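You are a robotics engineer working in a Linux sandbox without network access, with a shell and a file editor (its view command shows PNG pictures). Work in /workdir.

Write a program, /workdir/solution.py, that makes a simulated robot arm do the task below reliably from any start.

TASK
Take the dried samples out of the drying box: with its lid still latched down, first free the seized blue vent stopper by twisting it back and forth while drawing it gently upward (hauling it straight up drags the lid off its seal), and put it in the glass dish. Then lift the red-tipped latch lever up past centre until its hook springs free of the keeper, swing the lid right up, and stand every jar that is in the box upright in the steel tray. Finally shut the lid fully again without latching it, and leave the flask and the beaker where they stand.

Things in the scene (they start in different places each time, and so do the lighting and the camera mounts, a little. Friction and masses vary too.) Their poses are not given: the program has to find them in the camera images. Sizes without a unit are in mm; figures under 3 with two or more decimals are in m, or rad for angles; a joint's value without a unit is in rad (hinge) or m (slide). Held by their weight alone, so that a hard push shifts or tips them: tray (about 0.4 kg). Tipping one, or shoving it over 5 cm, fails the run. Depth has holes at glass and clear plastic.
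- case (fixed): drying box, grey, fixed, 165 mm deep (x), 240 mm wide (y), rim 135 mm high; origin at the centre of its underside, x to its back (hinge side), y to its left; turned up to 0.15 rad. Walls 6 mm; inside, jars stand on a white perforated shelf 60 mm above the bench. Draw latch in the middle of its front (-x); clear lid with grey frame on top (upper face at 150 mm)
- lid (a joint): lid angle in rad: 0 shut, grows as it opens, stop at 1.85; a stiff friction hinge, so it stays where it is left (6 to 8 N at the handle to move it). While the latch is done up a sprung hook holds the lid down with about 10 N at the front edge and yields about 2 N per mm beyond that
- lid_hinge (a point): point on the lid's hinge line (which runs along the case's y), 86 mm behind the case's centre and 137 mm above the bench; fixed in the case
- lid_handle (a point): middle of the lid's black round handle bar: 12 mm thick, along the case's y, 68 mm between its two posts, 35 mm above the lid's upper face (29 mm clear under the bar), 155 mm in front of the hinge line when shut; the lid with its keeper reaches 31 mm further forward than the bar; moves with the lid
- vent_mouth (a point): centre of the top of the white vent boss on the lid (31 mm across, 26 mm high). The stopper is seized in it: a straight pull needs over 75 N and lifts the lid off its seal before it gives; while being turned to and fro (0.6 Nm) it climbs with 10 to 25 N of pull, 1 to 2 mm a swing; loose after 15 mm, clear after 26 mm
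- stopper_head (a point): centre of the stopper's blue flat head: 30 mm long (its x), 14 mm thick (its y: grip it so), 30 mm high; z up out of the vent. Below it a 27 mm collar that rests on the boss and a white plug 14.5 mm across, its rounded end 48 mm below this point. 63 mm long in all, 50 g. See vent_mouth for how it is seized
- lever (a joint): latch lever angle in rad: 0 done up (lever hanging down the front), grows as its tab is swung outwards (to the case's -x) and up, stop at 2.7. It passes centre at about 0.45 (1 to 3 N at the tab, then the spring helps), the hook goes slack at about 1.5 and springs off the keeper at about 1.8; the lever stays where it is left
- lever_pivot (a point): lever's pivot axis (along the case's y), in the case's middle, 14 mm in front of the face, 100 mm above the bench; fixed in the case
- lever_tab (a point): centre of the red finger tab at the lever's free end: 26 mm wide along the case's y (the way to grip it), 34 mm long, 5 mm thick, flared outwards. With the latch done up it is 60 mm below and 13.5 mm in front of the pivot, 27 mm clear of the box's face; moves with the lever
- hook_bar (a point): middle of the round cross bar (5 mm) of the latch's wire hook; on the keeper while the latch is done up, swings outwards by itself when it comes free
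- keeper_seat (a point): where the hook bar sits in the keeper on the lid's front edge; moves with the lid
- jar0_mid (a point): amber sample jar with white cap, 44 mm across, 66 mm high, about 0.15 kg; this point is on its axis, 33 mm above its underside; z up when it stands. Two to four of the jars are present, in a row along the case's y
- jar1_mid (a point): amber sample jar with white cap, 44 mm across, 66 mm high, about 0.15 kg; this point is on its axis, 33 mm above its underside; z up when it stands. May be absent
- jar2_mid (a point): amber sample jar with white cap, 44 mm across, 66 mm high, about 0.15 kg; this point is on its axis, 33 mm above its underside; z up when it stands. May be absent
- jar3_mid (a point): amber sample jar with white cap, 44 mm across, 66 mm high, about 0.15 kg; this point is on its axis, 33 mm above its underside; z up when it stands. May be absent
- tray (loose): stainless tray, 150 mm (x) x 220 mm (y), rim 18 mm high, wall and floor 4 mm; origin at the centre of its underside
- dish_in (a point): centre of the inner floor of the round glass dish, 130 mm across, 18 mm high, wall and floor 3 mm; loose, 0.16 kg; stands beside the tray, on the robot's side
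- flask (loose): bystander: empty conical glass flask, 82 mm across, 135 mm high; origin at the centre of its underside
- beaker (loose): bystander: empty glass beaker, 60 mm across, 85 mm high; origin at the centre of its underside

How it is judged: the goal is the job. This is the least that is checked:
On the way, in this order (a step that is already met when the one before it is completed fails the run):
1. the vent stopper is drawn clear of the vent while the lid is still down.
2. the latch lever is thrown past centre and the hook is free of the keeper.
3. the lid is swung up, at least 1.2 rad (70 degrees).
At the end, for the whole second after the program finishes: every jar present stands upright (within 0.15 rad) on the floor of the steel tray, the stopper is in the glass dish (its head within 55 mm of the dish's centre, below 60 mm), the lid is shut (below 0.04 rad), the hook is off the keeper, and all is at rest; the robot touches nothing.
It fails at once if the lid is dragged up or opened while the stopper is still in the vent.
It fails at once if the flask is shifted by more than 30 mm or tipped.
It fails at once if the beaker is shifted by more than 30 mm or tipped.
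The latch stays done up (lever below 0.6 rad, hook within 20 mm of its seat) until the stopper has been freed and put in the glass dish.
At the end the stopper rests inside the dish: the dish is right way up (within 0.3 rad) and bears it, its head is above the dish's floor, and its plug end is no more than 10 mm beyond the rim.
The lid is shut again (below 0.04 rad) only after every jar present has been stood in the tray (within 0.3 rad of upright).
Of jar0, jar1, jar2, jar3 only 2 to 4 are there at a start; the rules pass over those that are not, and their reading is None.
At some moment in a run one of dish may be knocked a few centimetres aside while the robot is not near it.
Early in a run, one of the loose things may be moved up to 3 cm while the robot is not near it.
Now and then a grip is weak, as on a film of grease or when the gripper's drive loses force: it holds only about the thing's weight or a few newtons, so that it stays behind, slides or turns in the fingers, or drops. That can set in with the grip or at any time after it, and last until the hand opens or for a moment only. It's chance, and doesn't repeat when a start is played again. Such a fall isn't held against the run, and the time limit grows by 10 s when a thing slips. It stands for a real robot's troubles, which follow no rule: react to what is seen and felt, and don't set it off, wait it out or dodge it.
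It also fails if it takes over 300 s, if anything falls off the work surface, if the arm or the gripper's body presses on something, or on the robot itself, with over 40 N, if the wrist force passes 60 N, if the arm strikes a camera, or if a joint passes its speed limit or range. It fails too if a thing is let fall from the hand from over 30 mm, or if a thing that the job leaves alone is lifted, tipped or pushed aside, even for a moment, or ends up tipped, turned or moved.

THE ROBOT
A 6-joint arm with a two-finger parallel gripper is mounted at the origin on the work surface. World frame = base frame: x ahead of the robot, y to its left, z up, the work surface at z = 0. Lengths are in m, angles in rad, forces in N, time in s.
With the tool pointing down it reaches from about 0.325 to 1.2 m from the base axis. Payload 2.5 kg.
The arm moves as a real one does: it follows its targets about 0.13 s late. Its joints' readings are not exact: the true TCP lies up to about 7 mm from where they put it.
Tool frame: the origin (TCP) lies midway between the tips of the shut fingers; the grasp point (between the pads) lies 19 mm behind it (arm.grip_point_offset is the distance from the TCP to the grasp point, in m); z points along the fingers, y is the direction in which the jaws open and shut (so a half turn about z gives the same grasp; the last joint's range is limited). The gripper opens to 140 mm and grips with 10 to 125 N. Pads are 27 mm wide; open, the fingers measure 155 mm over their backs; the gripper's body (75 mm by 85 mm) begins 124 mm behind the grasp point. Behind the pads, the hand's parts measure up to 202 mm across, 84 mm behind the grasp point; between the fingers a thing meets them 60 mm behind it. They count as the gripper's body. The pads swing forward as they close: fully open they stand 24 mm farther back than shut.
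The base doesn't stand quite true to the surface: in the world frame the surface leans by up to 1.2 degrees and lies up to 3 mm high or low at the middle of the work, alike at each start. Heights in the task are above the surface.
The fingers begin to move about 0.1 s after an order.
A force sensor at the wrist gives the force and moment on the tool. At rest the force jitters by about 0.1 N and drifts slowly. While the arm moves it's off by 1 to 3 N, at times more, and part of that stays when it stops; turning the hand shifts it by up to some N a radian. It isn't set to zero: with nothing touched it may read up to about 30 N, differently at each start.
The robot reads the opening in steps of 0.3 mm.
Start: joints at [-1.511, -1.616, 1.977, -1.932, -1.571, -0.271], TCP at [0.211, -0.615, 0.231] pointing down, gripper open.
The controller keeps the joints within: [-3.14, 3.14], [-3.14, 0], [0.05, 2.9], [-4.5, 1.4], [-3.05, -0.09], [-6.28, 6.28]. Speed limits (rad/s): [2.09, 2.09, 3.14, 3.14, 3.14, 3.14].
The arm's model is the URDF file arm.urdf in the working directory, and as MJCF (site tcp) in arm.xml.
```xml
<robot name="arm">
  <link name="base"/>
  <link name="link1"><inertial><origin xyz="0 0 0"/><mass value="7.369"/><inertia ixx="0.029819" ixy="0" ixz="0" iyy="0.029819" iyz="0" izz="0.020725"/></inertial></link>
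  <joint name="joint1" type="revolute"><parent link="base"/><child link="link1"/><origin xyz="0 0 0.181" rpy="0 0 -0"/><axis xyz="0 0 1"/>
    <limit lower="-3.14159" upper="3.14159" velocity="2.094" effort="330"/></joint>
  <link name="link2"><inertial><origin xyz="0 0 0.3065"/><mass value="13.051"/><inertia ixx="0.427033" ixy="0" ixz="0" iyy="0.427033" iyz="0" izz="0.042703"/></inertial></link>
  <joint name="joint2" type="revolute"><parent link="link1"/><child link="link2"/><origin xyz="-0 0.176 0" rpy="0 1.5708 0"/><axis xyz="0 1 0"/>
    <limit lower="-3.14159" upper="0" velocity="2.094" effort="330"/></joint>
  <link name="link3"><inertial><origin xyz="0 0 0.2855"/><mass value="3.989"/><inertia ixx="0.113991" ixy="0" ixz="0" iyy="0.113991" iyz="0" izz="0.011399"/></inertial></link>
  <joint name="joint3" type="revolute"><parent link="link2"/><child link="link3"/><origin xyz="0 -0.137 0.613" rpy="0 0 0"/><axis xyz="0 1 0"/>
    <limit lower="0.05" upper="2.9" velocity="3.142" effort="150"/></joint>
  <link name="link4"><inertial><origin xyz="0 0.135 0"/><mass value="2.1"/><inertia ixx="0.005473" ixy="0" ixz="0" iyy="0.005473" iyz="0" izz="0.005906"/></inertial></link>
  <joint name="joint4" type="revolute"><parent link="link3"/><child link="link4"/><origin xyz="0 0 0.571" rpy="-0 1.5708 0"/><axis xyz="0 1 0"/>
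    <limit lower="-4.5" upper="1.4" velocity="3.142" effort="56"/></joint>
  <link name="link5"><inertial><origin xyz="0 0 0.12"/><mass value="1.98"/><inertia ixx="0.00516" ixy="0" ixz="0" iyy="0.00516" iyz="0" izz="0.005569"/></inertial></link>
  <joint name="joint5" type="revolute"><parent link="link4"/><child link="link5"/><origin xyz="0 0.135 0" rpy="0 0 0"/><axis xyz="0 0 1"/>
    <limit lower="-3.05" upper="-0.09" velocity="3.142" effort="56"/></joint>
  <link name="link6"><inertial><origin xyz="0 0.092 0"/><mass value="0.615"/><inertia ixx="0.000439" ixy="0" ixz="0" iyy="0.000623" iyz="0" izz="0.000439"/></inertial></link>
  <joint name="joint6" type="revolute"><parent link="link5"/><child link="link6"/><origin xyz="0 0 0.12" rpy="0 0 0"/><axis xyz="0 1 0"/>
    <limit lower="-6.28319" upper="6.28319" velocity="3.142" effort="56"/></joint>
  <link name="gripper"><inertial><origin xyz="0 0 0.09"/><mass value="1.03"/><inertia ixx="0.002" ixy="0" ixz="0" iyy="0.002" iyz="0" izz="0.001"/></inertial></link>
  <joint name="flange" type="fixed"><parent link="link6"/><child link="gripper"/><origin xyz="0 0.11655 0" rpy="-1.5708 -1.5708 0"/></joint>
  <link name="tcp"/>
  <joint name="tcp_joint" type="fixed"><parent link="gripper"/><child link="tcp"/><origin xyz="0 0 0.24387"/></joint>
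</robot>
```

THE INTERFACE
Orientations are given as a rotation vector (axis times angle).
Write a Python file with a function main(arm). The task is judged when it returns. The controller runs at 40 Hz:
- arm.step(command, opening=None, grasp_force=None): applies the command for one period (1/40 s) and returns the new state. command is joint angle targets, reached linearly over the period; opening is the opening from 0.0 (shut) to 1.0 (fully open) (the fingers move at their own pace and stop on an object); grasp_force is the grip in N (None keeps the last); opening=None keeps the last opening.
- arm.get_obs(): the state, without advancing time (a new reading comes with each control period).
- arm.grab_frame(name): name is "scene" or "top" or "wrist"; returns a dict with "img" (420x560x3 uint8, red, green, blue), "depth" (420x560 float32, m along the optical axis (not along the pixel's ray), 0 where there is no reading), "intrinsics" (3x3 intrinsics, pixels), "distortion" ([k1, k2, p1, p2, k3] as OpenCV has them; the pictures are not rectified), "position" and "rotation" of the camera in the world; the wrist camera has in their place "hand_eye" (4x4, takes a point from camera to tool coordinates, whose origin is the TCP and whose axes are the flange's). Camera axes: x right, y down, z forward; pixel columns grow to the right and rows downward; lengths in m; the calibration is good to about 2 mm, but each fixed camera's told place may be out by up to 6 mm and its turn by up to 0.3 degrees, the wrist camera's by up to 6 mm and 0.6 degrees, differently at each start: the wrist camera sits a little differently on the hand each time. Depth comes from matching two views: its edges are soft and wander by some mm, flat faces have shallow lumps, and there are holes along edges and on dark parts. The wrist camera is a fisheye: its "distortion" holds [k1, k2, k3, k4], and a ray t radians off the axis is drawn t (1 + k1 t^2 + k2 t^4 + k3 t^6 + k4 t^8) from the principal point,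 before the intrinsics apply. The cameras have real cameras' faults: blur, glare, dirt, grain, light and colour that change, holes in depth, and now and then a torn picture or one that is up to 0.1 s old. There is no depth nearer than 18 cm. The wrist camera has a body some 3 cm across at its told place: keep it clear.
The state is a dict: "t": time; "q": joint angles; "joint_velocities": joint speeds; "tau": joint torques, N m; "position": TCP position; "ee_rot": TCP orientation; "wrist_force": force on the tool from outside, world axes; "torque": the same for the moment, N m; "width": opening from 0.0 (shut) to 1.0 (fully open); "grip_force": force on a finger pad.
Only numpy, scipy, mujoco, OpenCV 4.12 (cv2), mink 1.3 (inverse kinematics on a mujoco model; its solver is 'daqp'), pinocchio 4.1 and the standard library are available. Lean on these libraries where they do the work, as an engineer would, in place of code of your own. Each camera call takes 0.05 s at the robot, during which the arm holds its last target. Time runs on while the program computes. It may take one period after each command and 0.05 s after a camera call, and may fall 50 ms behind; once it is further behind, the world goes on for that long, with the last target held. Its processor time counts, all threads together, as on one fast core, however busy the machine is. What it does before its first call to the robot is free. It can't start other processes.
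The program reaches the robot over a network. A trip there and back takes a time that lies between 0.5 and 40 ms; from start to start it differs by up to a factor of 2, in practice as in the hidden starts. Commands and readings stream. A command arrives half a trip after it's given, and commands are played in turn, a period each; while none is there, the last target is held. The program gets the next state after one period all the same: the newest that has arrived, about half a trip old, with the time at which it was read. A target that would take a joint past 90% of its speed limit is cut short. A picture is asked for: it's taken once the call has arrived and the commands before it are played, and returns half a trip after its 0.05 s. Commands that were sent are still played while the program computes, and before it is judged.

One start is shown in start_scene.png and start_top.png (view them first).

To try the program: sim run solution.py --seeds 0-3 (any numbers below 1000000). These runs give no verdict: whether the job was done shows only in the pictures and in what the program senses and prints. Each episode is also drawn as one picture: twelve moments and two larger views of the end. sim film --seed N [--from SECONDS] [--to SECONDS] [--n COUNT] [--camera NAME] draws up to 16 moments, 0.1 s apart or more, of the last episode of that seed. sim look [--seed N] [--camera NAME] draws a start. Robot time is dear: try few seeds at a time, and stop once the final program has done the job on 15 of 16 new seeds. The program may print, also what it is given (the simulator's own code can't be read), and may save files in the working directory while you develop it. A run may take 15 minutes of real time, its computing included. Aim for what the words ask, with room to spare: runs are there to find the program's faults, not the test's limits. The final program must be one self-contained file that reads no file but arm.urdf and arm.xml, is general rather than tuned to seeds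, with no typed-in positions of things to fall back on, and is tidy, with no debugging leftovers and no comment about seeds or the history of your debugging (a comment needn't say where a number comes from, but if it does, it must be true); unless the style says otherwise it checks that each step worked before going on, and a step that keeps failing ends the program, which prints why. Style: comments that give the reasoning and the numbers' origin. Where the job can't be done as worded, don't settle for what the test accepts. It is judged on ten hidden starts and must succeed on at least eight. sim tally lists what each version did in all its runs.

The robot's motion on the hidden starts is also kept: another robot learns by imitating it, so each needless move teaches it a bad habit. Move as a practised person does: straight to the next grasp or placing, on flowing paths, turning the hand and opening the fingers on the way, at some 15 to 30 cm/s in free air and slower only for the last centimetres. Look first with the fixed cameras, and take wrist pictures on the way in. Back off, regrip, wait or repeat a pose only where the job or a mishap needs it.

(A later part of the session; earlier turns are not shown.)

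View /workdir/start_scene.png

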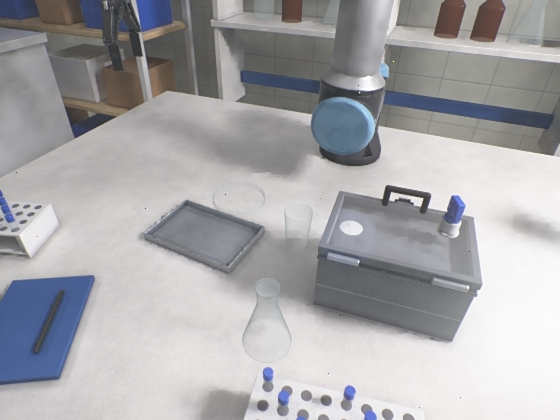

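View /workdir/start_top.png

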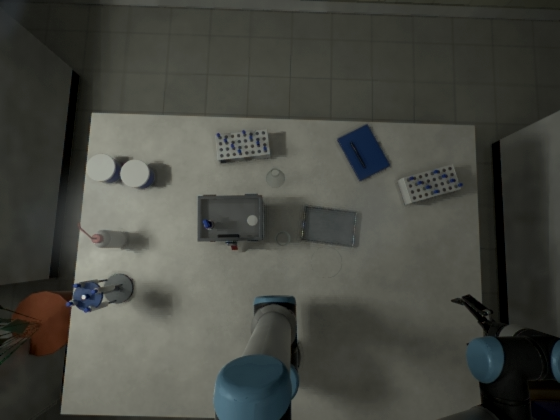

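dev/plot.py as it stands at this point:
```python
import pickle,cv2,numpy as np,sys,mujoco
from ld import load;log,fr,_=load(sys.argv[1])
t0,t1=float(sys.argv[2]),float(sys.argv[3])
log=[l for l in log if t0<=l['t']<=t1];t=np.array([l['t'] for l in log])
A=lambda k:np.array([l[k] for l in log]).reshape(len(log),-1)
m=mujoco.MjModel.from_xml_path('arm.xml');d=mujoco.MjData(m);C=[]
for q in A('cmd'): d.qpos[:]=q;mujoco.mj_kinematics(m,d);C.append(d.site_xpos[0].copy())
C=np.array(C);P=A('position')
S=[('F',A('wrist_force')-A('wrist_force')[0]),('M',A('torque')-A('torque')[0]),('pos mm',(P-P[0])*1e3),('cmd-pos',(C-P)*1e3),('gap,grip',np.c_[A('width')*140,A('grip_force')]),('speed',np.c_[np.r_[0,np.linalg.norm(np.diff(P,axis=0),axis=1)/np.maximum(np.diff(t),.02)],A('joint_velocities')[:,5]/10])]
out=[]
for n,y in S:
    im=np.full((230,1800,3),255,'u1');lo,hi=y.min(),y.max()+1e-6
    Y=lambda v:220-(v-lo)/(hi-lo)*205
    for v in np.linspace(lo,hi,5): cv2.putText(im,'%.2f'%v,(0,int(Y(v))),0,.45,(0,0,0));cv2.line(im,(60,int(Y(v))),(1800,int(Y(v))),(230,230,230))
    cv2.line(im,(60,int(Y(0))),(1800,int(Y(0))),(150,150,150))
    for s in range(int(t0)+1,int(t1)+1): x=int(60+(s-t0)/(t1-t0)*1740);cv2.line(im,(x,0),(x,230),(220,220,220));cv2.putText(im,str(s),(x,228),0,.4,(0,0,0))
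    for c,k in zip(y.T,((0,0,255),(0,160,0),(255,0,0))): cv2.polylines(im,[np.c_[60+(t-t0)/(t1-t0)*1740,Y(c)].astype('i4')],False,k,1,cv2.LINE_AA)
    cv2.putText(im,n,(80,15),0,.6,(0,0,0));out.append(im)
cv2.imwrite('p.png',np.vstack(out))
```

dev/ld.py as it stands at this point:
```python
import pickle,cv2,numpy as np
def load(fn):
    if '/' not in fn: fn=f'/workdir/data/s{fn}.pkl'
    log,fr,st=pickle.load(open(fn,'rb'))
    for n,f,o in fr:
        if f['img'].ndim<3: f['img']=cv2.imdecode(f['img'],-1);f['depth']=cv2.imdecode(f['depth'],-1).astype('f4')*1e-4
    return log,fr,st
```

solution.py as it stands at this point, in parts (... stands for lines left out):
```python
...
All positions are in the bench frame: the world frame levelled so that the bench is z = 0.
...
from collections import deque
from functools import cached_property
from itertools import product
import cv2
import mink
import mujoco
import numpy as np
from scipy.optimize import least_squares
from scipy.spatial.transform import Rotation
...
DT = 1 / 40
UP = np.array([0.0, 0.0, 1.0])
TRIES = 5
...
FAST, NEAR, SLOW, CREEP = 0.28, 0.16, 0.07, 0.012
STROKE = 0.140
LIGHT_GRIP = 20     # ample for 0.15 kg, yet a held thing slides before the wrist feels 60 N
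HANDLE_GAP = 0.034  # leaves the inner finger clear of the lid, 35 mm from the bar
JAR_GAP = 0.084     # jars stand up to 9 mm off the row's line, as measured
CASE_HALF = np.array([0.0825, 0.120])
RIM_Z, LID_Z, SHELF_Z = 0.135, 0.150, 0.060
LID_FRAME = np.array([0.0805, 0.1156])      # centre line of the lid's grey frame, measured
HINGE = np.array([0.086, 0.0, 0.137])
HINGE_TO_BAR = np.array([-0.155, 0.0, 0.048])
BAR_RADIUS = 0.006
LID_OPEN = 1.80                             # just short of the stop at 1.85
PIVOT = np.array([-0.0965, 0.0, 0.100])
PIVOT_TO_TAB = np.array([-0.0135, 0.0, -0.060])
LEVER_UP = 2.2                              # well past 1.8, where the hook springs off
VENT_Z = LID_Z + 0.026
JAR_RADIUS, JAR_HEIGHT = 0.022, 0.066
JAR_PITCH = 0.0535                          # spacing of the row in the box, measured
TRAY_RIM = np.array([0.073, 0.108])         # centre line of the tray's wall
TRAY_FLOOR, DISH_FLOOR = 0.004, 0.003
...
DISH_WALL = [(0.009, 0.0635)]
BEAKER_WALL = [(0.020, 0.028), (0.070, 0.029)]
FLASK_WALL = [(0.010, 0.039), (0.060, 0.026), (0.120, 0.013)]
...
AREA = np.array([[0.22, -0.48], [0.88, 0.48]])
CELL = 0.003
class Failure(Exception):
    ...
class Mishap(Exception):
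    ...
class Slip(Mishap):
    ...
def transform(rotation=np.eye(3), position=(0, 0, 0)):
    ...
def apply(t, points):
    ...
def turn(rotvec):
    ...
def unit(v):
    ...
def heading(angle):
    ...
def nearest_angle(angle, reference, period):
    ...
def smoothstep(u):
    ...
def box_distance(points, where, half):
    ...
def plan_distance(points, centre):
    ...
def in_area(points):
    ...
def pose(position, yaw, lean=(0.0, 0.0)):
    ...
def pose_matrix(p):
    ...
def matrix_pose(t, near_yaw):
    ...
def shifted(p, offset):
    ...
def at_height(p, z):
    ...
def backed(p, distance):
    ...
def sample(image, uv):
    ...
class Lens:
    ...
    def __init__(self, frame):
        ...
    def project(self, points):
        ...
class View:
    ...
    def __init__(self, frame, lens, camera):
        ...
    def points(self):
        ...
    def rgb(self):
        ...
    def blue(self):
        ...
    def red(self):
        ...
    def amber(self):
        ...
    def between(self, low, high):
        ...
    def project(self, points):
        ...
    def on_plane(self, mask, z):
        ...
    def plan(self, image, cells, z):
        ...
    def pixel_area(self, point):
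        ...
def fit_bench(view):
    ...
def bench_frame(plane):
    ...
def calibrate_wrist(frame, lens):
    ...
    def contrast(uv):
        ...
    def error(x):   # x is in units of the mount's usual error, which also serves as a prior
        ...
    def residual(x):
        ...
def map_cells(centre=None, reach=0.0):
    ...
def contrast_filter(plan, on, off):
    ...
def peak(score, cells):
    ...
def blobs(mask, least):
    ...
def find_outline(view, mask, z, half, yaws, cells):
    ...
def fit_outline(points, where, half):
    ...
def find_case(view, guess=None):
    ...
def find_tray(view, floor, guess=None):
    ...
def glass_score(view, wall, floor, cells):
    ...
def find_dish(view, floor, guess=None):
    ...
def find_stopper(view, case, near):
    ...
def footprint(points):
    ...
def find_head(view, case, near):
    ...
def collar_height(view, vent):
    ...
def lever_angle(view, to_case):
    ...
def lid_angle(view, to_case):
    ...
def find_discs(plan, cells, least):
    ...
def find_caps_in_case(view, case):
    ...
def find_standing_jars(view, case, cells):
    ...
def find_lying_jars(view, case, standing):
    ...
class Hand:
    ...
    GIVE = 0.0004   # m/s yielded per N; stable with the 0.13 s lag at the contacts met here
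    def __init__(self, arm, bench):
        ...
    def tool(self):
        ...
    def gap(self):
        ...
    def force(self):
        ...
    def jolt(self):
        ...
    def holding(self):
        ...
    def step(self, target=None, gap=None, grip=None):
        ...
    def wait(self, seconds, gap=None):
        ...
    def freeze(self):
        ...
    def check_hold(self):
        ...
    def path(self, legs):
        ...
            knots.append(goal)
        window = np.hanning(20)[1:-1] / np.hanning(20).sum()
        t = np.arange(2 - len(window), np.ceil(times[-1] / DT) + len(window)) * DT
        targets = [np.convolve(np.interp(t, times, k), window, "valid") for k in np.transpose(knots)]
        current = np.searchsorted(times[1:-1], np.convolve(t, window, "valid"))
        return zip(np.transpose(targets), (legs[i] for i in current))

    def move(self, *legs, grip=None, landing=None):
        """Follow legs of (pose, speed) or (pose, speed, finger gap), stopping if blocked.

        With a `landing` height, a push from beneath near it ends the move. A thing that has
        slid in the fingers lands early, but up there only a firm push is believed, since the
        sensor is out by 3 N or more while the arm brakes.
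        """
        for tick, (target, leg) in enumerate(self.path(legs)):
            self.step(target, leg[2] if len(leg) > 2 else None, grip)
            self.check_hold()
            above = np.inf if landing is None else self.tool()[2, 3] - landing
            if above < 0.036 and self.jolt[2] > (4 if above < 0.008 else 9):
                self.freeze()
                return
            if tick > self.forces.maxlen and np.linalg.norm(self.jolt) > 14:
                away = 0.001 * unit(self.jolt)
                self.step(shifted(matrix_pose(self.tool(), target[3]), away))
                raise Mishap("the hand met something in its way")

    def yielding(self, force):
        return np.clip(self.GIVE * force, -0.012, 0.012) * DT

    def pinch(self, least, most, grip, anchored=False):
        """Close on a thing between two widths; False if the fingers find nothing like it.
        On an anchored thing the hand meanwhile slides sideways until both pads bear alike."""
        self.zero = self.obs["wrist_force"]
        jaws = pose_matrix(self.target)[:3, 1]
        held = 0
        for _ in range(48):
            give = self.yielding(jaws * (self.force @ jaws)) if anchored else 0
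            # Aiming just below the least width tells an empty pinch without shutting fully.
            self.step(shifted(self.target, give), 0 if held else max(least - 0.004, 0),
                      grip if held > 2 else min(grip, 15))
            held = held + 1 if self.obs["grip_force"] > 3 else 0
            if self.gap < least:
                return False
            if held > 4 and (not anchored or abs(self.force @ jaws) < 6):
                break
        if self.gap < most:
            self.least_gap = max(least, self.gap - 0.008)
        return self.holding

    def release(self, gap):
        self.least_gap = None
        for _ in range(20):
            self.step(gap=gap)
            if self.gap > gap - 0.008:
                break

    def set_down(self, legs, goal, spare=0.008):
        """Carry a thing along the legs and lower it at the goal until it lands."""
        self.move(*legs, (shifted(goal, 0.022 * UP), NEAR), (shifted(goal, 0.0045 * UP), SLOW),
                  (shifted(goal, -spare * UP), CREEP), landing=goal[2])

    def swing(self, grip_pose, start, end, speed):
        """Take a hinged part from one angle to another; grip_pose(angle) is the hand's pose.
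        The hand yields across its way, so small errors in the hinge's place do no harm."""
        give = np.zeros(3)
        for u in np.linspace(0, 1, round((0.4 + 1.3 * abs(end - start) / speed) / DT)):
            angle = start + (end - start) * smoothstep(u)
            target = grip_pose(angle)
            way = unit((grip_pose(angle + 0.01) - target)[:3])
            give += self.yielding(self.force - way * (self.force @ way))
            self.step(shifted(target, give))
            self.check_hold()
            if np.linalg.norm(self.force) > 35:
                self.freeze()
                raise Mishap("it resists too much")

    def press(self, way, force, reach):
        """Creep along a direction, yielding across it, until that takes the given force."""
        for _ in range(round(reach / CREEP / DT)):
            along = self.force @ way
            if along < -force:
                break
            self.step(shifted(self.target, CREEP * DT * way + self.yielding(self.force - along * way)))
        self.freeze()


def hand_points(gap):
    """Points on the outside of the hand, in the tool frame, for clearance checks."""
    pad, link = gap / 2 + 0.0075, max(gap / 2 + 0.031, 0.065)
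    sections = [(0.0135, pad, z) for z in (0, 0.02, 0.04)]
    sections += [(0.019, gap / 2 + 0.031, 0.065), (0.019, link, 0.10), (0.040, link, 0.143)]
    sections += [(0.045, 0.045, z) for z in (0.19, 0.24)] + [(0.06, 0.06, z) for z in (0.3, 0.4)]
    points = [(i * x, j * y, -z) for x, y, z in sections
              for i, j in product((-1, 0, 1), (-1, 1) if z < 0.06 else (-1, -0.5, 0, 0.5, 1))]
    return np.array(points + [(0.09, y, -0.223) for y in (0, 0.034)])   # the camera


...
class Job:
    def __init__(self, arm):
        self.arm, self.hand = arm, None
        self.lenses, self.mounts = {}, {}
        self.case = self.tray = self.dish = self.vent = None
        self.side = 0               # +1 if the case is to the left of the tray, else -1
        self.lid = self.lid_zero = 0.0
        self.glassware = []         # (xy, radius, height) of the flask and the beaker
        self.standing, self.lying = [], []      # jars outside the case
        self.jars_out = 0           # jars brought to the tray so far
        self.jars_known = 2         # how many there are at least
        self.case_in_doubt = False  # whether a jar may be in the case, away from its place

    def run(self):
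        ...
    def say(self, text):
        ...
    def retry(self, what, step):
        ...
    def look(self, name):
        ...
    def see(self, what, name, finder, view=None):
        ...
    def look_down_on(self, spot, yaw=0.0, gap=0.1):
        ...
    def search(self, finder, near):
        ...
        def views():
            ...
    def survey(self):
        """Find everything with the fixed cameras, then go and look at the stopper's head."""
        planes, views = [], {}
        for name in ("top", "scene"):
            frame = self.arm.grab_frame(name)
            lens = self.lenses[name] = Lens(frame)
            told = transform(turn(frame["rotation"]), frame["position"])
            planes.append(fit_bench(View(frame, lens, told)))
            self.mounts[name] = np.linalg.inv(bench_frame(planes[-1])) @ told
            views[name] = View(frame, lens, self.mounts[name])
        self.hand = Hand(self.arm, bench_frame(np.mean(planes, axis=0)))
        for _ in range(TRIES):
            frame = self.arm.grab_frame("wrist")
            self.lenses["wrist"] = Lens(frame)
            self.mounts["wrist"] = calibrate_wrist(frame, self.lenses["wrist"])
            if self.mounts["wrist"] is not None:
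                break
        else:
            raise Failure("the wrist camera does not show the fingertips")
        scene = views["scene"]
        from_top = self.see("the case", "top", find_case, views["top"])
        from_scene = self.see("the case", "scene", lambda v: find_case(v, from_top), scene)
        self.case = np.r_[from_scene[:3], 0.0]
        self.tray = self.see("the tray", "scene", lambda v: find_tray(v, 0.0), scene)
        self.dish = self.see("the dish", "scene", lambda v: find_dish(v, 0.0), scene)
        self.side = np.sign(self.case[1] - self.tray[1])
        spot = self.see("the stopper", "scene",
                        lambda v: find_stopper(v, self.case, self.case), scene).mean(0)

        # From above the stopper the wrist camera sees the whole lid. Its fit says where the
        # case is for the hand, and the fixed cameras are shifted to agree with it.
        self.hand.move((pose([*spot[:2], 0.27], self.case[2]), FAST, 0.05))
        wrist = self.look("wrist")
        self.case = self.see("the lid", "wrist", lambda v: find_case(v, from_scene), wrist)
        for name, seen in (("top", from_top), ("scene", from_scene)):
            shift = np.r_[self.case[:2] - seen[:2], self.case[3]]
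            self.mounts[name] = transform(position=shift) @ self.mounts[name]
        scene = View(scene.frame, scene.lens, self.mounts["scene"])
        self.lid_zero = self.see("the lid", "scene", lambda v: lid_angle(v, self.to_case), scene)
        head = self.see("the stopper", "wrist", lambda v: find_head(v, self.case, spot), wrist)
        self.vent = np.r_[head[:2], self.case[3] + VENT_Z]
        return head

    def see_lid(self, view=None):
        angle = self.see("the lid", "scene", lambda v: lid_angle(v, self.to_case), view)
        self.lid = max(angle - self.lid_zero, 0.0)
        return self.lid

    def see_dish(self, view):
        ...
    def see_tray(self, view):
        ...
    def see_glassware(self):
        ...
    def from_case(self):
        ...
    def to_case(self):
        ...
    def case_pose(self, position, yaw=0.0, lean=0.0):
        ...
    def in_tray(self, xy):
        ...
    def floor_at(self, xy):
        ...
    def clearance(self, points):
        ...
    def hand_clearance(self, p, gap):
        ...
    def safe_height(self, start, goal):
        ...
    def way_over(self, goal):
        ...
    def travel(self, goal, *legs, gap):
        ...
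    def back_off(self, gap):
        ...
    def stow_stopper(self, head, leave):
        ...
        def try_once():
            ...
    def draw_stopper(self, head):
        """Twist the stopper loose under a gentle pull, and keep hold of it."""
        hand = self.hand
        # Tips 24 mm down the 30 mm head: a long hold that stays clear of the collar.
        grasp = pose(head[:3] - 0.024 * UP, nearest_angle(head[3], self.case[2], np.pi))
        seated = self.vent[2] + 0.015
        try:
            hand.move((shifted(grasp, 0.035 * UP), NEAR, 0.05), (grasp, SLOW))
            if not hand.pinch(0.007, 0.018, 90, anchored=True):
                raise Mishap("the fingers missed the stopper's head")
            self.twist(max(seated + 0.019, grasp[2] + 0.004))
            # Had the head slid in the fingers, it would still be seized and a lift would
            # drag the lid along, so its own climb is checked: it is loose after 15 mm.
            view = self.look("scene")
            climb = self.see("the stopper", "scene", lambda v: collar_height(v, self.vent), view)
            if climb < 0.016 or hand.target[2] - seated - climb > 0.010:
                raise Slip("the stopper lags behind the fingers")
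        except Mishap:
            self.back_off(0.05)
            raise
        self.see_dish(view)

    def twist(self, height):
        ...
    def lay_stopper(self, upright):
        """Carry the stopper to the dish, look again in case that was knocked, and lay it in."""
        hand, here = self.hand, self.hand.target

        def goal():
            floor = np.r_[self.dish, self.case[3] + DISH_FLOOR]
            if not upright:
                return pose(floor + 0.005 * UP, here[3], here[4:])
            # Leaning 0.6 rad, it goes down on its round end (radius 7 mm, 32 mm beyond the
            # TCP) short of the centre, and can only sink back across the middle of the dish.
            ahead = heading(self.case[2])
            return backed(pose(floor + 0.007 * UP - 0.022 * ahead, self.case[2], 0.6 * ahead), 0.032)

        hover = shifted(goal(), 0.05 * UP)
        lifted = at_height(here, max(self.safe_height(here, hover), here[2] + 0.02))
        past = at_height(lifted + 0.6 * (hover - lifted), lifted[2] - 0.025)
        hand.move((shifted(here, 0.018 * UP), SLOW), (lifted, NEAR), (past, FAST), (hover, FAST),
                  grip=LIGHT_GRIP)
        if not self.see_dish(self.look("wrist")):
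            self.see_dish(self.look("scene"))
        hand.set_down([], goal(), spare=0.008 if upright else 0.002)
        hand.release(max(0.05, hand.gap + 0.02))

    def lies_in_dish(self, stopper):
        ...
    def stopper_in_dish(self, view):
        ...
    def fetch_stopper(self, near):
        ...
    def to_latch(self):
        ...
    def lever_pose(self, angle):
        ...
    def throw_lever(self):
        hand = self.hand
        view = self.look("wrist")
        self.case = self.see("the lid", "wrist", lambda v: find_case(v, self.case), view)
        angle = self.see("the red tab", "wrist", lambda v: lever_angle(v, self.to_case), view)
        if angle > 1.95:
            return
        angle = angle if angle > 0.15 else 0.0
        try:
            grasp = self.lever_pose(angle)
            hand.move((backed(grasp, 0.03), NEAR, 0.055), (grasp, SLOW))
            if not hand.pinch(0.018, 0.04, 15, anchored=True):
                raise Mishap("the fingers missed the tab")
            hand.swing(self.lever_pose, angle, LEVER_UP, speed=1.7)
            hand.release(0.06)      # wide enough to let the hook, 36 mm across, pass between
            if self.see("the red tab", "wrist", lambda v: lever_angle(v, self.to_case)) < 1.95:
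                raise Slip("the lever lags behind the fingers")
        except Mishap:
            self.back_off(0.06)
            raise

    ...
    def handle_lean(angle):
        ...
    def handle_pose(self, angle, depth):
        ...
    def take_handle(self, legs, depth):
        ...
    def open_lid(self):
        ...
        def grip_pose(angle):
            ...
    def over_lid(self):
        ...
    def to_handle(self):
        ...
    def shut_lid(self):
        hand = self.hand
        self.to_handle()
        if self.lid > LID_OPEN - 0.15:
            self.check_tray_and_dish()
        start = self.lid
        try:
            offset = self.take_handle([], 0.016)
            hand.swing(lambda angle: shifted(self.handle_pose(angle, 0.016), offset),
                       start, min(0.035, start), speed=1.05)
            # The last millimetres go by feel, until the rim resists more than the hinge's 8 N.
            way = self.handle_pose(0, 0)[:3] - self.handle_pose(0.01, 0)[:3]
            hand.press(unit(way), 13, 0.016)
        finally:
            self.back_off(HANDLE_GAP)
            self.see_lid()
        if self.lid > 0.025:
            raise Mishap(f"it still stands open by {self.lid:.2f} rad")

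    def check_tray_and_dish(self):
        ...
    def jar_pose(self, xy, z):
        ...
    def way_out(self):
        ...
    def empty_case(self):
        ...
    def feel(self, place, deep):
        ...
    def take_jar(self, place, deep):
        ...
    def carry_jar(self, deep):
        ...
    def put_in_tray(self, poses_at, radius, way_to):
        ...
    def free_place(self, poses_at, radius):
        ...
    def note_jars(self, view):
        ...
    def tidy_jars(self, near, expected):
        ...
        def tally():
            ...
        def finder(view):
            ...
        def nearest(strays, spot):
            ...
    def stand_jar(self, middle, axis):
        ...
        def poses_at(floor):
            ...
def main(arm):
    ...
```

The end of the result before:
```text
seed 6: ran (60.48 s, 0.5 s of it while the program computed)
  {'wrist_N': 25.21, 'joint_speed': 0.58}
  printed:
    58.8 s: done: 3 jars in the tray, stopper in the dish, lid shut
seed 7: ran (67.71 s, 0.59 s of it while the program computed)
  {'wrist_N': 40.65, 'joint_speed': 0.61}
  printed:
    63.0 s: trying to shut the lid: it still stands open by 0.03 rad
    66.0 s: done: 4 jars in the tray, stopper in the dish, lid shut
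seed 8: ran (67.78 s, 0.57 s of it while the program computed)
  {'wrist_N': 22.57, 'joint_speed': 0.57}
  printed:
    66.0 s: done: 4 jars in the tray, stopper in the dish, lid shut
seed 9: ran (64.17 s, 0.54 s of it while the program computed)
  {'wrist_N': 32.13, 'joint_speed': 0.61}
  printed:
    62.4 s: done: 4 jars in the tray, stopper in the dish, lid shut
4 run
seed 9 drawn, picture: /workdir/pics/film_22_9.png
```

```bash
cd /workdir; python dev/plot.py 7 57 66; cp p.png p0.png; python dev/plot.py 9 0 32; cat > dev/pk.py <<'E'
from ld import *
import sys
for s in sys.argv[1:]:
    log,fr,st=load(s);F=np.array([l['wrist_force'] for l in log]);t=np.array([l['t'] for l in log]);f=np.linalg.norm(F-F[0],axis=1)
    out=[];last=-9
    for i in np.argsort(-f):
        if f[i]<14:break
        if all(abs(t[i]-x)>1.5 for x,_ in out): out.append((round(float(t[i]),1),round(float(f[i]))))
    print(s,sorted(out),'lid',round(st['lid'],3),'zero',round(float(st['lid_zero']),3),'case',st['case'].round(3))
E
python dev/pk.py 5 6 7 8 9
```

View /workdir/p0.png

View /workdir/p.png

```text
5 [(6.6, 19), (11.8, 18), (22.3, 40), (33.1, 19), (40.3, 21), (52.1, 37)] lid 0.024 zero -0.009 case [ 0.531 -0.205 -0.067  0.001]
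6 [(6.0, 15), (8.5, 23), (23.5, 38), (41.0, 17), (49.9, 18), (57.8, 28)] lid 0.009 zero -0.016 case [ 0.54   0.195 -0.037  0.004]
7 [(7.2, 26), (12.0, 14), (16.7, 21), (22.1, 48), (32.6, 14), (39.7, 17), (46.9, 14), (54.3, 19), (62.0, 26), (65.0, 27)] lid 0.023 zero -0.018 case [ 0.536 -0.184 -0.082 -0.001]
8 [(6.6, 16), (8.2, 22), (23.8, 21), (34.4, 15), (41.8, 17), (49.3, 14), (57.0, 19), (65.0, 26)] lid 0.0 zero -0.024 case [0.537 0.221 0.084 0.002]
9 [(6.9, 20), (11.9, 15), (16.6, 22), (22.0, 37), (32.4, 16), (39.5, 16), (46.6, 14), (53.8, 14), (61.5, 27)] lid 0.019 zero -0.013 case [ 0.544 -0.183  0.083  0.004]
```

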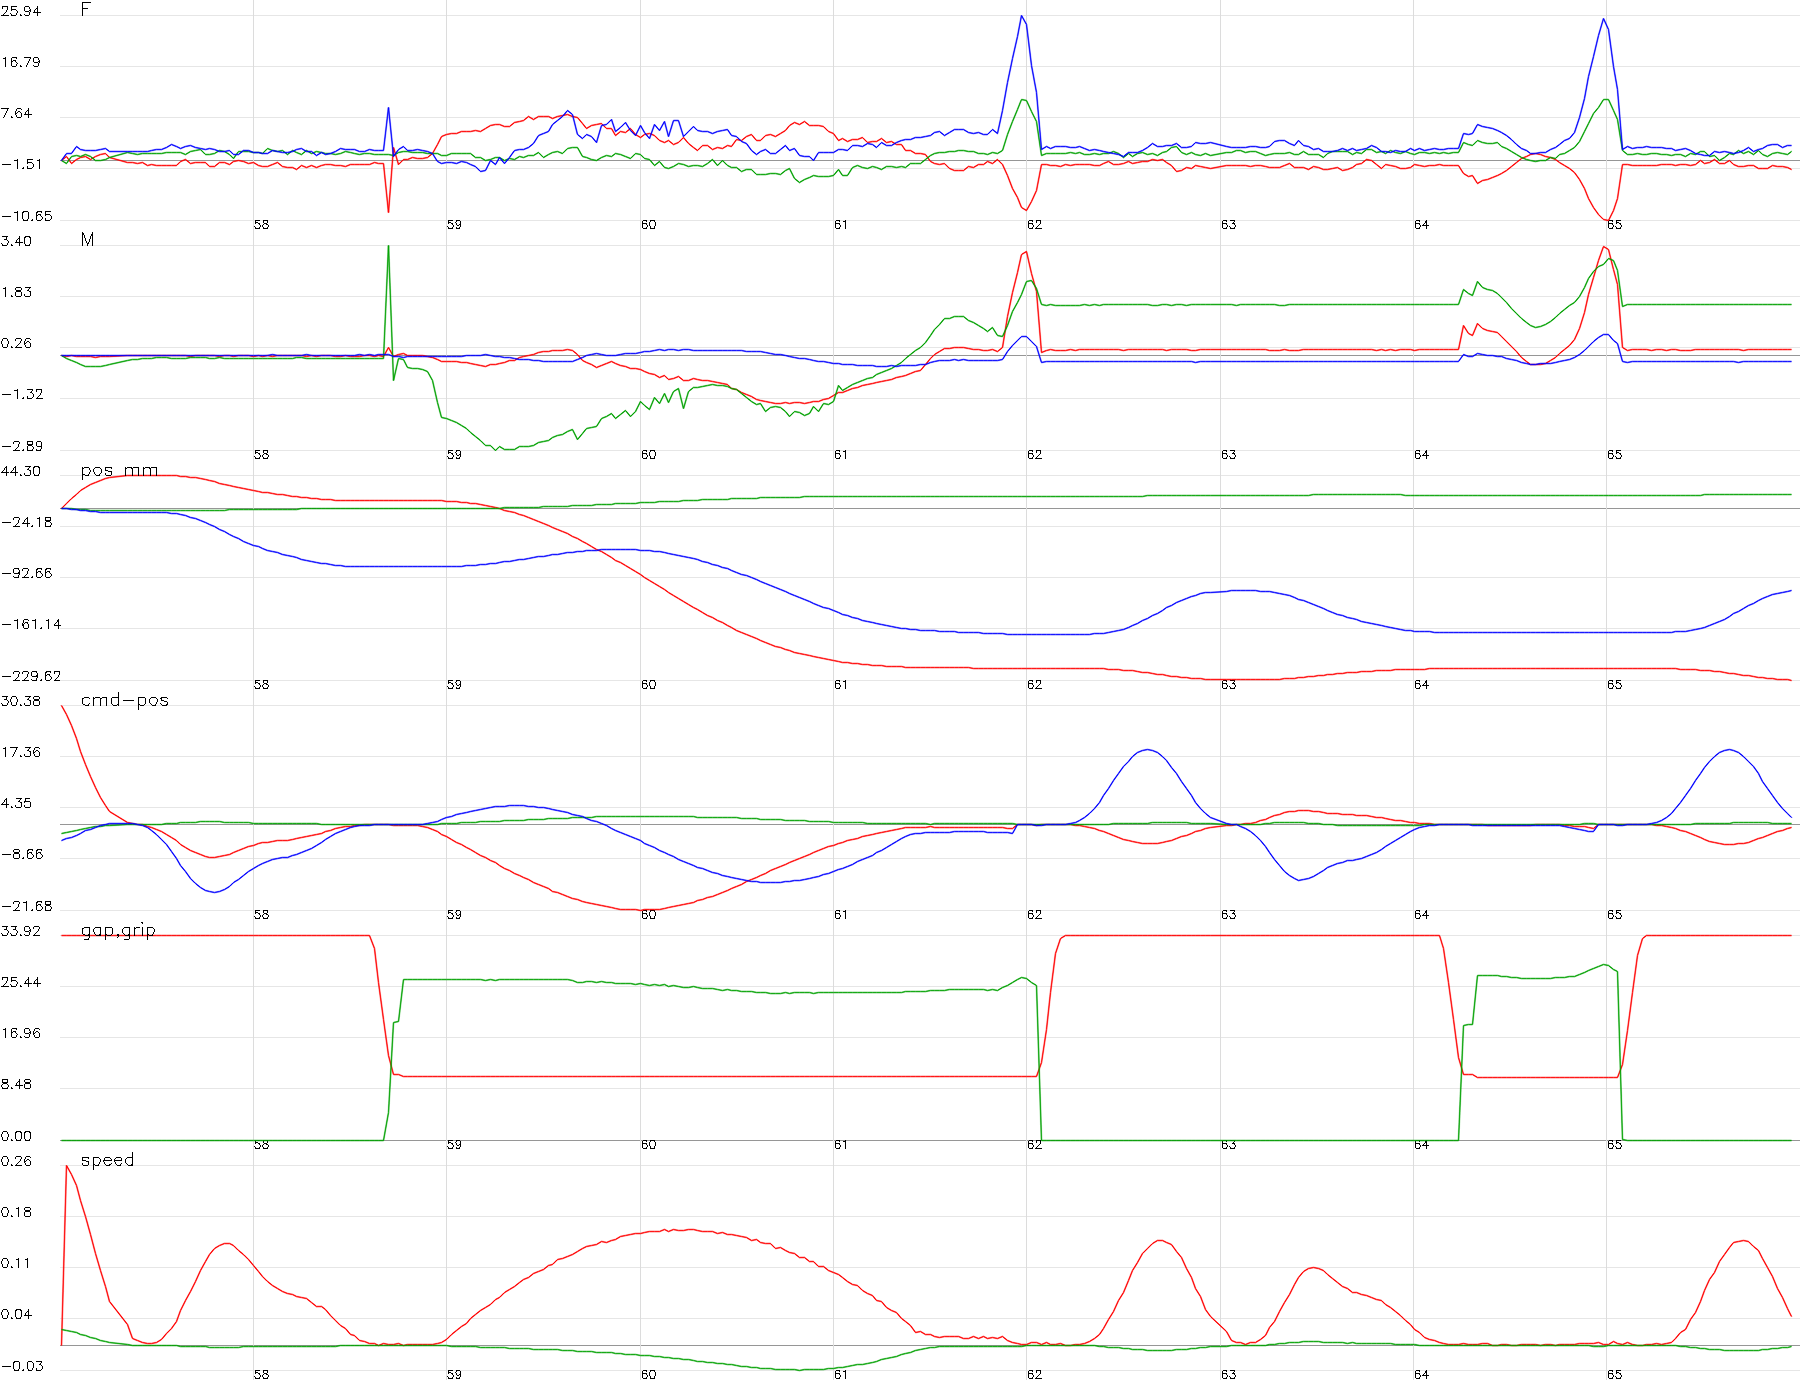

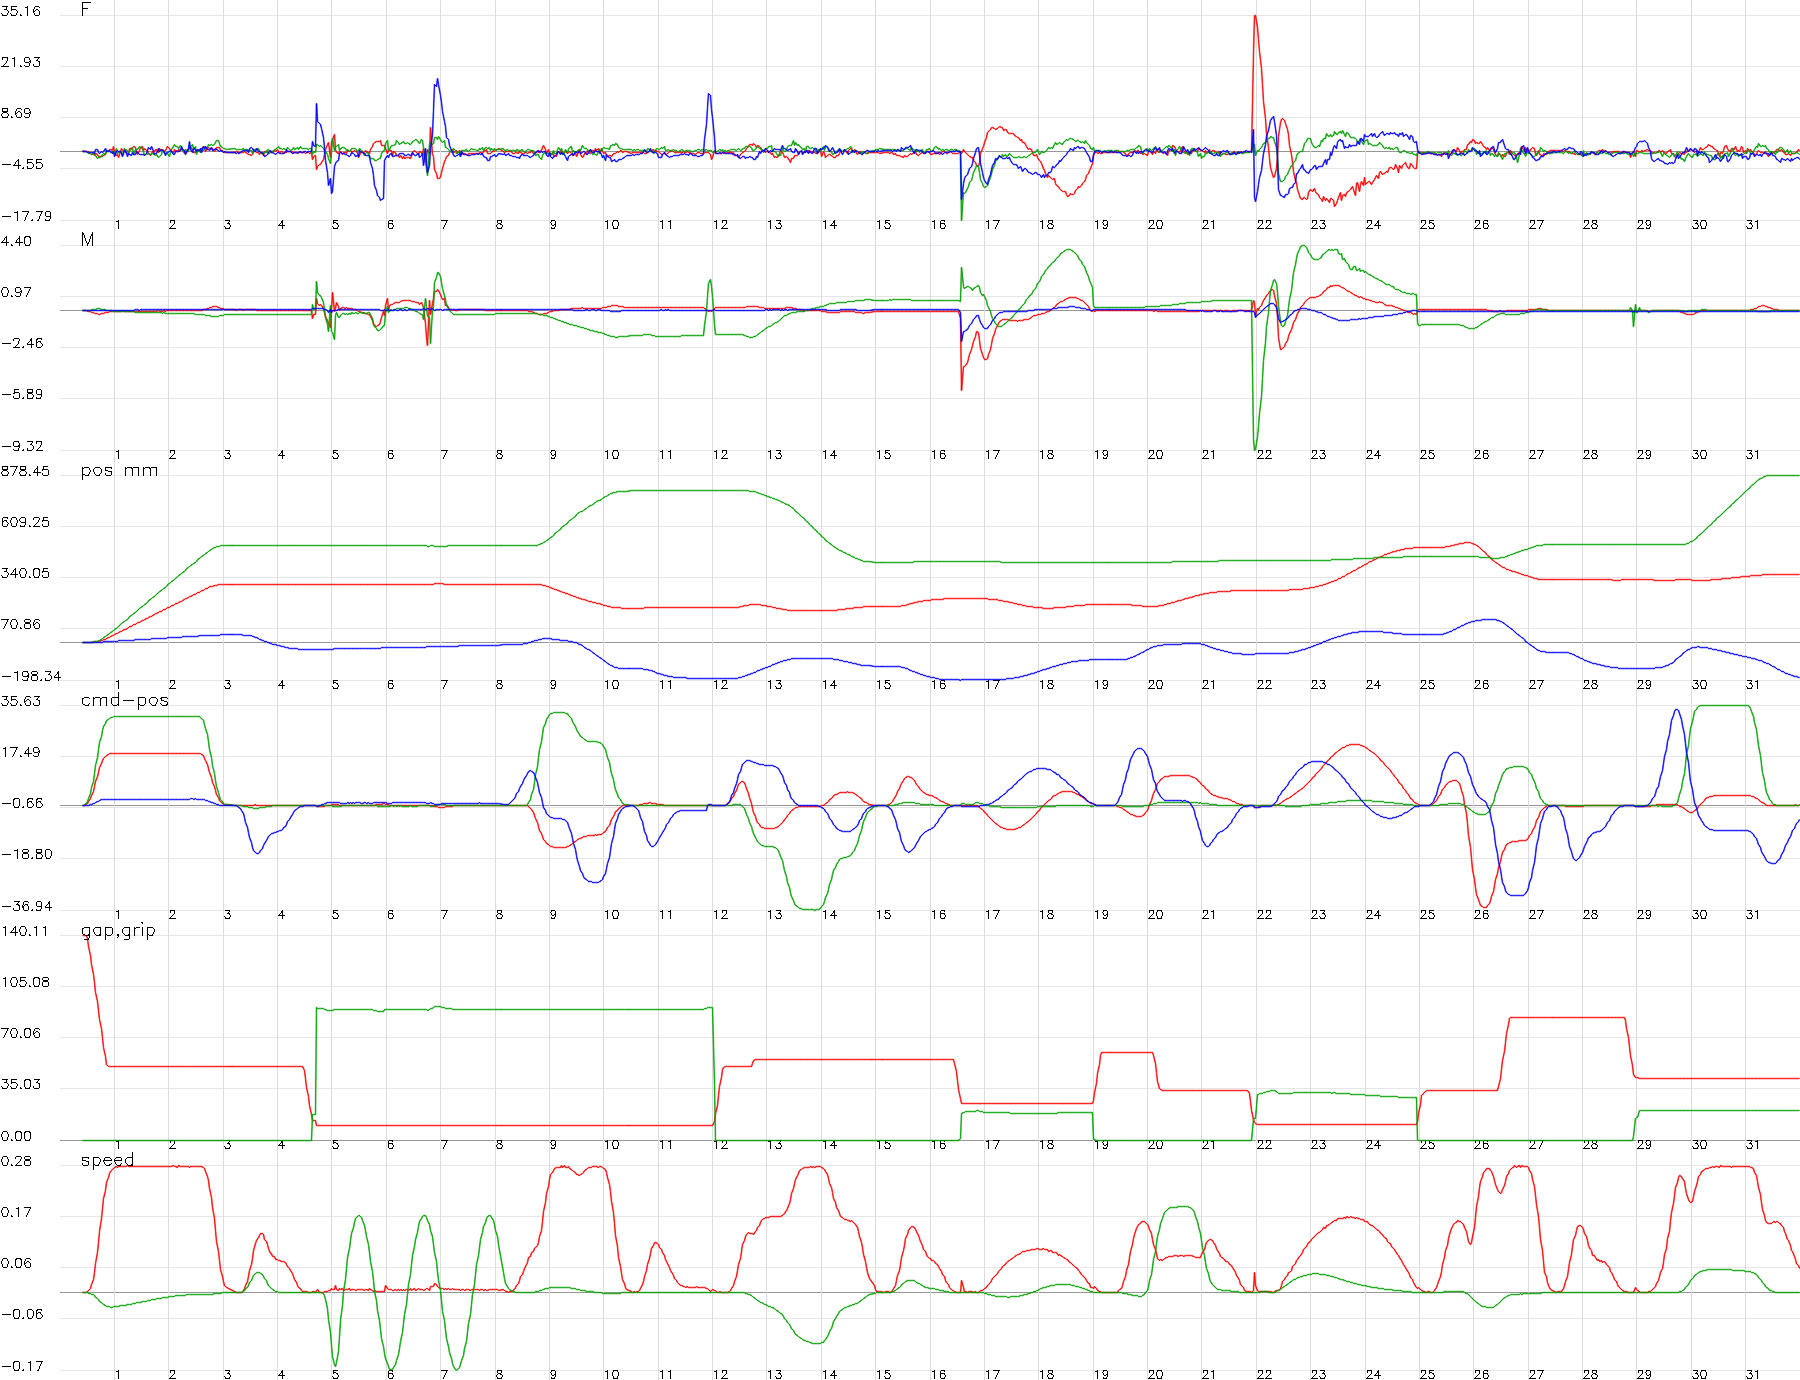

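```bash
cd /workdir; cat > dev/vw.py <<'E'
import sys;sys.path.insert(0,'/workdir');sys.path.insert(0,'/workdir/dev')
from solution import *
from ld import load
np.set_printoptions(precision=4,suppress=True,linewidth=170)
def views(s):
    log,fr,st=load(str(s));L={};V=[]
    for n,f,o in fr:
        if n not in L:L[n]=Lens(f)
        m=st['mounts'][n]
        if n=='wrist': m=np.linalg.inv(st['bench'])@transform(turn(o['ee_rot']),o['position'])@m
        V.append((n,o['t'],View(f,L[n],m)))
    j=Job(None);j.__dict__.update(st)
    return log,V,j
E
cat > dev/t2.py <<'E'
from vw import *
for s in (5,6,7,8,9):
    log,V,j=views(s);print(s,j.side)
    for n,t,v in V:
        if n=='scene':
            p=apply(j.to_case,v.points[v.valid]);k=(abs(p[:,2]-.15)<.012)
            z=[np.percentile(p[k&m,2],70) if (k&m).sum()>5 else 0 for m in((abs(p[:,0]+.08)<.008)&(abs(p[:,1])>.05)&(abs(p[:,1])<.11),(abs(p[:,0]-.08)<.005)&(abs(p[:,1])<.04))]
            print('  ',round(t,1),lid_angle(v,j.to_case),np.array(z))
        if n=='wrist' and t<25 and t>1:
            p=apply(j.to_case,v.points[v.valid]);k=(abs(p[:,0]+.069)<.015)&(abs(p[:,1])<.03)&(p[:,2]>.186)&(p[:,2]<.2)
            c=find_case(v,j.case)
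            print('   wrist',round(t,1),None if c is None else c-j.case,k.sum(),p[k].mean(0) if k.sum() else '')
    g=np.array([l['grip_force'] for l in log]);w=np.array([l['width'] for l in log])*140
    P=np.array([apply(j.to_case@np.linalg.inv(j.bench),l['position']) for l in log]);t=np.array([l['t'] for l in log])
    for i in np.where((g[1:]>3)&(g[:-1]<=3))[0]:
        if w[i+6]<30: print('   grasp',round(t[i],1),w[i+6].round(1),P[i-2],(P[i+14]-P[i-2])*1e3)
E
python dev/t2.py
```

```text
5 -1.0
   0.1 0.012755453126864075 [0.1505 0.1521]
   wrist 3.1 [0.0014 0.0012 0.0038 0.0022] 39 [-0.0638 -0.0219  0.1896]
   8.0 0.01121243257572796 [0.1478 0.1529]
   wrist 10.6 None 0 
   15.0 0.013749420516917077 [0.1495 0.153 ]
   wrist 15.2 [-0.      0.     -0.0002 -0.    ] 0 
   wrist 19.2 [ 0.0005  0.     -0.0022  0.0008] 29 [-0.0736  0.003   0.1868]
   25.4 1.7751238347158518 [0 0]
   25.4 1.777298603438812 [0 0]
   47.5 1.7781299739307075 [0 0]
   53.1 0.015021209849571365 [0.1512 0.1526]
   53.2 0.015703806830484265 [0.1487 0.1522]
   grasp 4.5 10.0 [-0.0242  0.076   0.1921] [-0.0755  0.0806  0.8027]
   grasp 16.6 25.0 [-0.1054  0.      0.0289] [-0.7374 -0.5574  0.3109]
   grasp 22.2 10.3 [-0.0628  0.      0.165 ] [ 2.1798 -0.1087  0.872 ]
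   grasp 48.8 10.6 [0.159  0.     0.2638] [-0.4655 -0.0467  0.4938]
6 1.0
   0.1 -0.00017611338193898596 [0.148  0.1511]
   wrist 4.4 [0.0012 0.0021 0.0067 0.0015] 111 [-0.0638 -0.0107  0.1893]
   9.4 0.0006008572287617489 [0.1466 0.1511]
   wrist 12.2 None 0 
   16.6 -0.0016535481100300106 [0.1464 0.1512]
   wrist 16.8 [ 0.      0.0001 -0.0002  0.    ] 0 
   wrist 20.9 [ 0.0005  0.0002 -0.0009  0.0003] 0 
   26.6 1.7783938777856507 [0 0]
   53.1 1.7768405854344835 [0 0]
   58.8 -0.007035609704122481 [0.1503 0.1508]
   58.9 -0.006954747266972497 [0.1501 0.1508]
   grasp 5.9 10.0 [-0.0236  0.076   0.1916] [-0.251  -0.1934  0.6498]
   grasp 18.2 25.0 [-0.1054 -0.      0.029 ] [-0.7535  0.3696  0.2422]
   grasp 23.5 10.3 [-0.0629 -0.      0.165 ] [1.6196 0.0441 0.7448]
   grasp 54.4 10.3 [0.1604 0.     0.263 ] [-0.5348 -0.0138  0.4402]
7 -1.0
   0.1 0.002802104163752997 [0.1481 0.1512]
   wrist 3.2 [0.001  0.0002 0.0064 0.0029] 251 [-0.0656 -0.0025  0.192 ]
   8.2 0.013816010434640473 [0.1491 0.1517]
   wrist 10.7 None 0 
   15.0 0.019796393974111565 [0.1483 0.1512]
   wrist 15.2 [-0. -0.  0.  0.] 0 
   wrist 19.4 [ 0.0006 -0.0003  0.0014  0.0008] 0 
   25.2 1.7840819928241873 [0 0]
   57.3 1.7852395703204846 [0 0]
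   63.0 0.011487824990927972 [0.1517 0.152 ]
   66.0 0.005810268894391263 [0.     0.1517]
   66.1 0.01329807945232453 [0.1493 0.1515]
   grasp 4.7 10.0 [-0.0212  0.0762  0.1926] [-0.2703  0.005   0.5999]
   grasp 16.7 25.0 [-0.1054  0.      0.029 ] [-0.0005 -1.2791  0.1845]
   grasp 22.0 10.3 [-0.0628  0.      0.165 ] [ 2.3531 -0.08    0.9711]
   grasp 58.7 10.6 [ 0.1614 -0.      0.2625] [-0.6124 -0.0107  0.401 ]
   grasp 64.2 10.3 [-0.0633  0.0001  0.1742] [-0.0155 -0.1061  0.1039]
8 1.0
   0.1 -0.024154497003716177 [0.1462 0.1488]
   wrist 4.4 [ 0.0001  0.0005  0.0088 -0.0001] 6 [-0.0658 -0.0287  0.1876]
   9.4 -0.022835074712008567 [0.1456 0.1485]
   wrist 12.4 None 0 
   16.9 -0.022897842032031213 [0.1462 0.1485]
   wrist 17.1 [ 0.     -0.0002 -0.0002 -0.    ] 0 
   wrist 21.1 [ 0.0001  0.0002  0.001  -0.0001] 4 [-0.0749 -0.0143  0.1862]
   26.8 1.7796522629243416 [0 0]
   60.1 1.7793334506304075 [0 0]
   66.0 -0.023405276781905404 [0.1466 0.1486]
   66.1 -0.020190001667836084 [0.1476 0.1486]
   grasp 5.9 10.3 [-0.0259  0.0754  0.1905] [-0.3213  0.0411  0.5683]
   grasp 18.5 25.0 [-0.1054 -0.      0.029 ] [-0.7229  0.0317  0.2364]
   grasp 23.8 10.6 [-0.0628  0.      0.165 ] [ 0.8649 -0.0136  0.4989]
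   grasp 61.5 10.6 [ 0.1615 -0.      0.2624] [-0.6311  0.0228  0.3862]
9 -1.0
   0.1 0.005620015801009383 [0.148  0.1526]
   wrist 3.1 [0.0029 0.001  0.0037 0.0022] 307 [-0.0646 -0.0038  0.1908]
   8.1 0.006709819118421598 [0.1487 0.1525]
   wrist 10.5 None 0 
   14.9 -1.533495282964037e-05 [0.148  0.1523]
   wrist 15.1 [-0.      0.     -0.0003 -0.    ] 0 
   wrist 19.3 [ 0.0011 -0.0004 -0.0017  0.0009] 0 
   25.1 1.7860818616207885 [0 0]
   56.8 1.7898619452063134 [0 0]
   62.5 0.006063585659413034 [0.1474 0.1527]
   62.5 0.003959375062308229 [0.1476 0.1523]
   grasp 4.6 10.0 [-0.0225  0.0755  0.1916] [-0.2348  0.0077  0.6325]
   grasp 16.6 25.0 [-0.1054  0.      0.029 ] [-0.0384 -1.1625  0.1835]
   grasp 21.9 10.3 [-0.0628  0.0001  0.165 ] [ 2.1261 -0.0947  0.8728]
   grasp 58.2 10.6 [0.161  0.     0.2627] [-0.5223 -0.0067  0.3783]
```

```bash
cd /workdir; python - <<'E'
s=open('solution.py').read()
def rep(a,b,new):
    global s
    i=s.index(a); j=s.index(b,i); s=s[:i]+new+s[j:]
def sub(a,b):
    global s
    assert a in s,a; s=s.replace(a,b)
rep("    def pinch(","    def release(",'''    def pinch(self, least, most, grip, anchored=False):
        """Close on a thing between two widths; False if the fingers find nothing like it.

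        They close with the least force there is. On an anchored thing the hand then slides
        sideways until both pads bear alike, and only after that do they squeeze.
        """
        self.zero = self.obs["wrist_force"]
        jaws = pose_matrix(self.target)[:3, 1]
        for _ in range(48):
            give = self.yielding(jaws * (self.force @ jaws)) if anchored else 0
            # Aiming just below the least width tells an empty pinch without shutting fully.
            self.step(shifted(self.target, give), least - 0.004, 10)
            if self.gap < least:
                return False
            if self.obs["grip_force"] > 3 and (not anchored or abs(self.force @ jaws) < 6):
                break
        for _ in range(4):
            self.step(gap=0, grip=grip)
        if self.gap < most:
            self.least_gap = max(least, self.gap - 0.008)
        return self.holding

''')
rep("    def press(","def hand_points",'''    def press(self, way, force, reach):
        """Creep along a direction, yielding across it. True once that takes the given force."""
        for _ in range(round(reach / CREEP / DT)):
            along = self.force @ way
            if along < -force:
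                self.freeze()
                return True
            self.step(shifted(self.target, CREEP * DT * way + self.yielding(self.force - along * way)))
        return False


''')
sub("self.lid = self.lid_zero = 0.0","self.lid = 0.0")
rep('        scene = View(scene.frame','        head = self.see','')
sub('''        angle = self.see("the lid", "scene", lambda v: lid_angle(v, self.to_case), view)
        self.lid = max(angle - self.lid_zero, 0.0)''','''        self.lid = max(self.see("the lid", "scene", lambda v: lid_angle(v, self.to_case), view), 0)''')
sub("hand.press(unit(way), 13, 0.016)","seated = hand.press(unit(way), 12, 0.016)")
sub('''        if self.lid > 0.025:
            raise Mishap(f"it still stands open by {self.lid:.2f} rad")''','''        if not seated or self.lid > 0.05:       # the camera alone is only good to about 0.03
            raise Mishap("the lid is not down on its rim")''')
sub('''        self.case = self.see("the lid", "wrist", lambda v: find_case(v, self.case), view)
        angle''','''        # This view is mostly of the lid's front, the first mostly of its back: take the mean.
        self.case = (self.case + self.see("the lid", "wrist", lambda v: find_case(v, self.case), view)) / 2
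        angle''')
sub("hand.pinch(0.007, 0.018, 90, anchored=True)","hand.pinch(0.007, 0.018, 60, anchored=True)")
sub("        # Tips 24 mm down the 30 mm head: a long hold that stays clear of the collar.\n","        # Tips 24 mm down the 30 mm head, clear of the collar. Across the pads' 27 mm, a grip\n        # of 60 N passes on 1.6 Nm, well over the 0.6 Nm needed.\n")
sub(''',
                  grip=LIGHT_GRIP)''',")")
sub("def move(self, *legs, grip=None, landing=None)","def move(self, *legs, landing=None)")
sub("leg[2] if len(leg) > 2 else None, grip)","leg[2] if len(leg) > 2 else None)")
rep("    def set_down(","    def swing(",'''    def set_down(self, legs, goal, speed=SLOW, spare=0.008):
        """Carry a thing along the legs and lower it at the goal until it lands."""
        self.move(*legs, (shifted(goal, 0.025 * UP), NEAR), (shifted(goal, 0.0045 * UP), speed),
                  (shifted(goal, -spare * UP), CREEP), landing=goal[2])

''')
sub("hand.set_down([], goal(), spare=","# Gripped this hard it would not give way if it landed early, so it goes down gently.\n        hand.set_down([], goal(), SLOW / 2, spare=")
open('solution.py','w').write(s)
E
cat > dev/go.sh <<'E'
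#!/bin/bash
# usage: go.sh seeds ["{grasp_no: delay}"]
cd /workdir; f=dev/try_$1.py; cat solution.py dev/log.py > $f
if [ -n "$2" ]; then cat dev/hook.py >> $f; echo "FAULTS=$2" >> $f; fi
sim run $f --seeds $1 > dev/last_$1.log; grep -v -E "drawn|TAG" dev/last_$1.log | sed 's/peaks (.*): {/{/'
awk '/^seed [0-9]+:/{s=$2; sub(":","",s)} /TAG/{print "mv data/run_"$2".pkl data/s"s".pkl"}' dev/last_$1.log | sh; grep drawn dev/last_$1.log | tail -1
E
cat > dev/hook.py <<'E'
# fault injection: FAULTS={n: delay}: open the fingers for a moment, delay s after the n-th grasp
ST=dict(n=0,t=0,on=False,until=-1,op=1.,w=0)
def HOOK(r,op,gf):
    o=r.o;g=o['grip_force']>3
    if op is not None: ST['op']=op
    if g and not ST['on'] and o['t']>ST['until']+.6: ST['n']+=1;ST['t']=o['t']
    ST['on']=g
    if g and ST['n'] in FAULTS and o['t']>ST['t']+FAULTS[ST['n']]:
        del FAULTS[ST['n']];ST['until']=o['t']+.2;ST['w']=o['width']+.05;print('%.1f s: INJECT'%o['t'],o['position'].round(3))
    return (ST['w'] if o['t']<ST['until'] else ST['op']),gf
E
dev/go.sh 10 "{1:4.9,5:1.9}" > a.log & dev/go.sh 11 "{1:1.5,3:0.9,5:1.0,7:2.3}" > b.log; wait; cat a.log b.log
```

```text
seed 10: ran (110.73 s, 3.41 s of it while the program computed)
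  {'wrist_N': 17.52, 'joint_speed': 0.7}
  printed:
    10.8 s: INJECT [0.478 0.09  0.24 ]
    11.4 s: trying to put the stopper in the dish: it slipped out of the fingers
    40.3 s: INJECT [ 0.549 -0.089  0.178]
    40.9 s: carrying a jar: it slipped out of the fingers
    Stopped: a fallen jar cannot be stood in the tray
1 run
seed 10 drawn, picture: /workdir/pics/film_24_10.png
seed 11: stopped at 25.35 s: the force at the wrist passed 60 N (25.35 s, 0.21 s of it while the program computed)
  {'wrist_N': 61.43, 'joint_speed': 0.58}
  printed:
    7.4 s: INJECT [0.52  0.281 0.201]
    24.9 s: INJECT [0.479 0.21  0.194]
1 run
seed 11 drawn, picture: /workdir/pics/film_23_11.png
```

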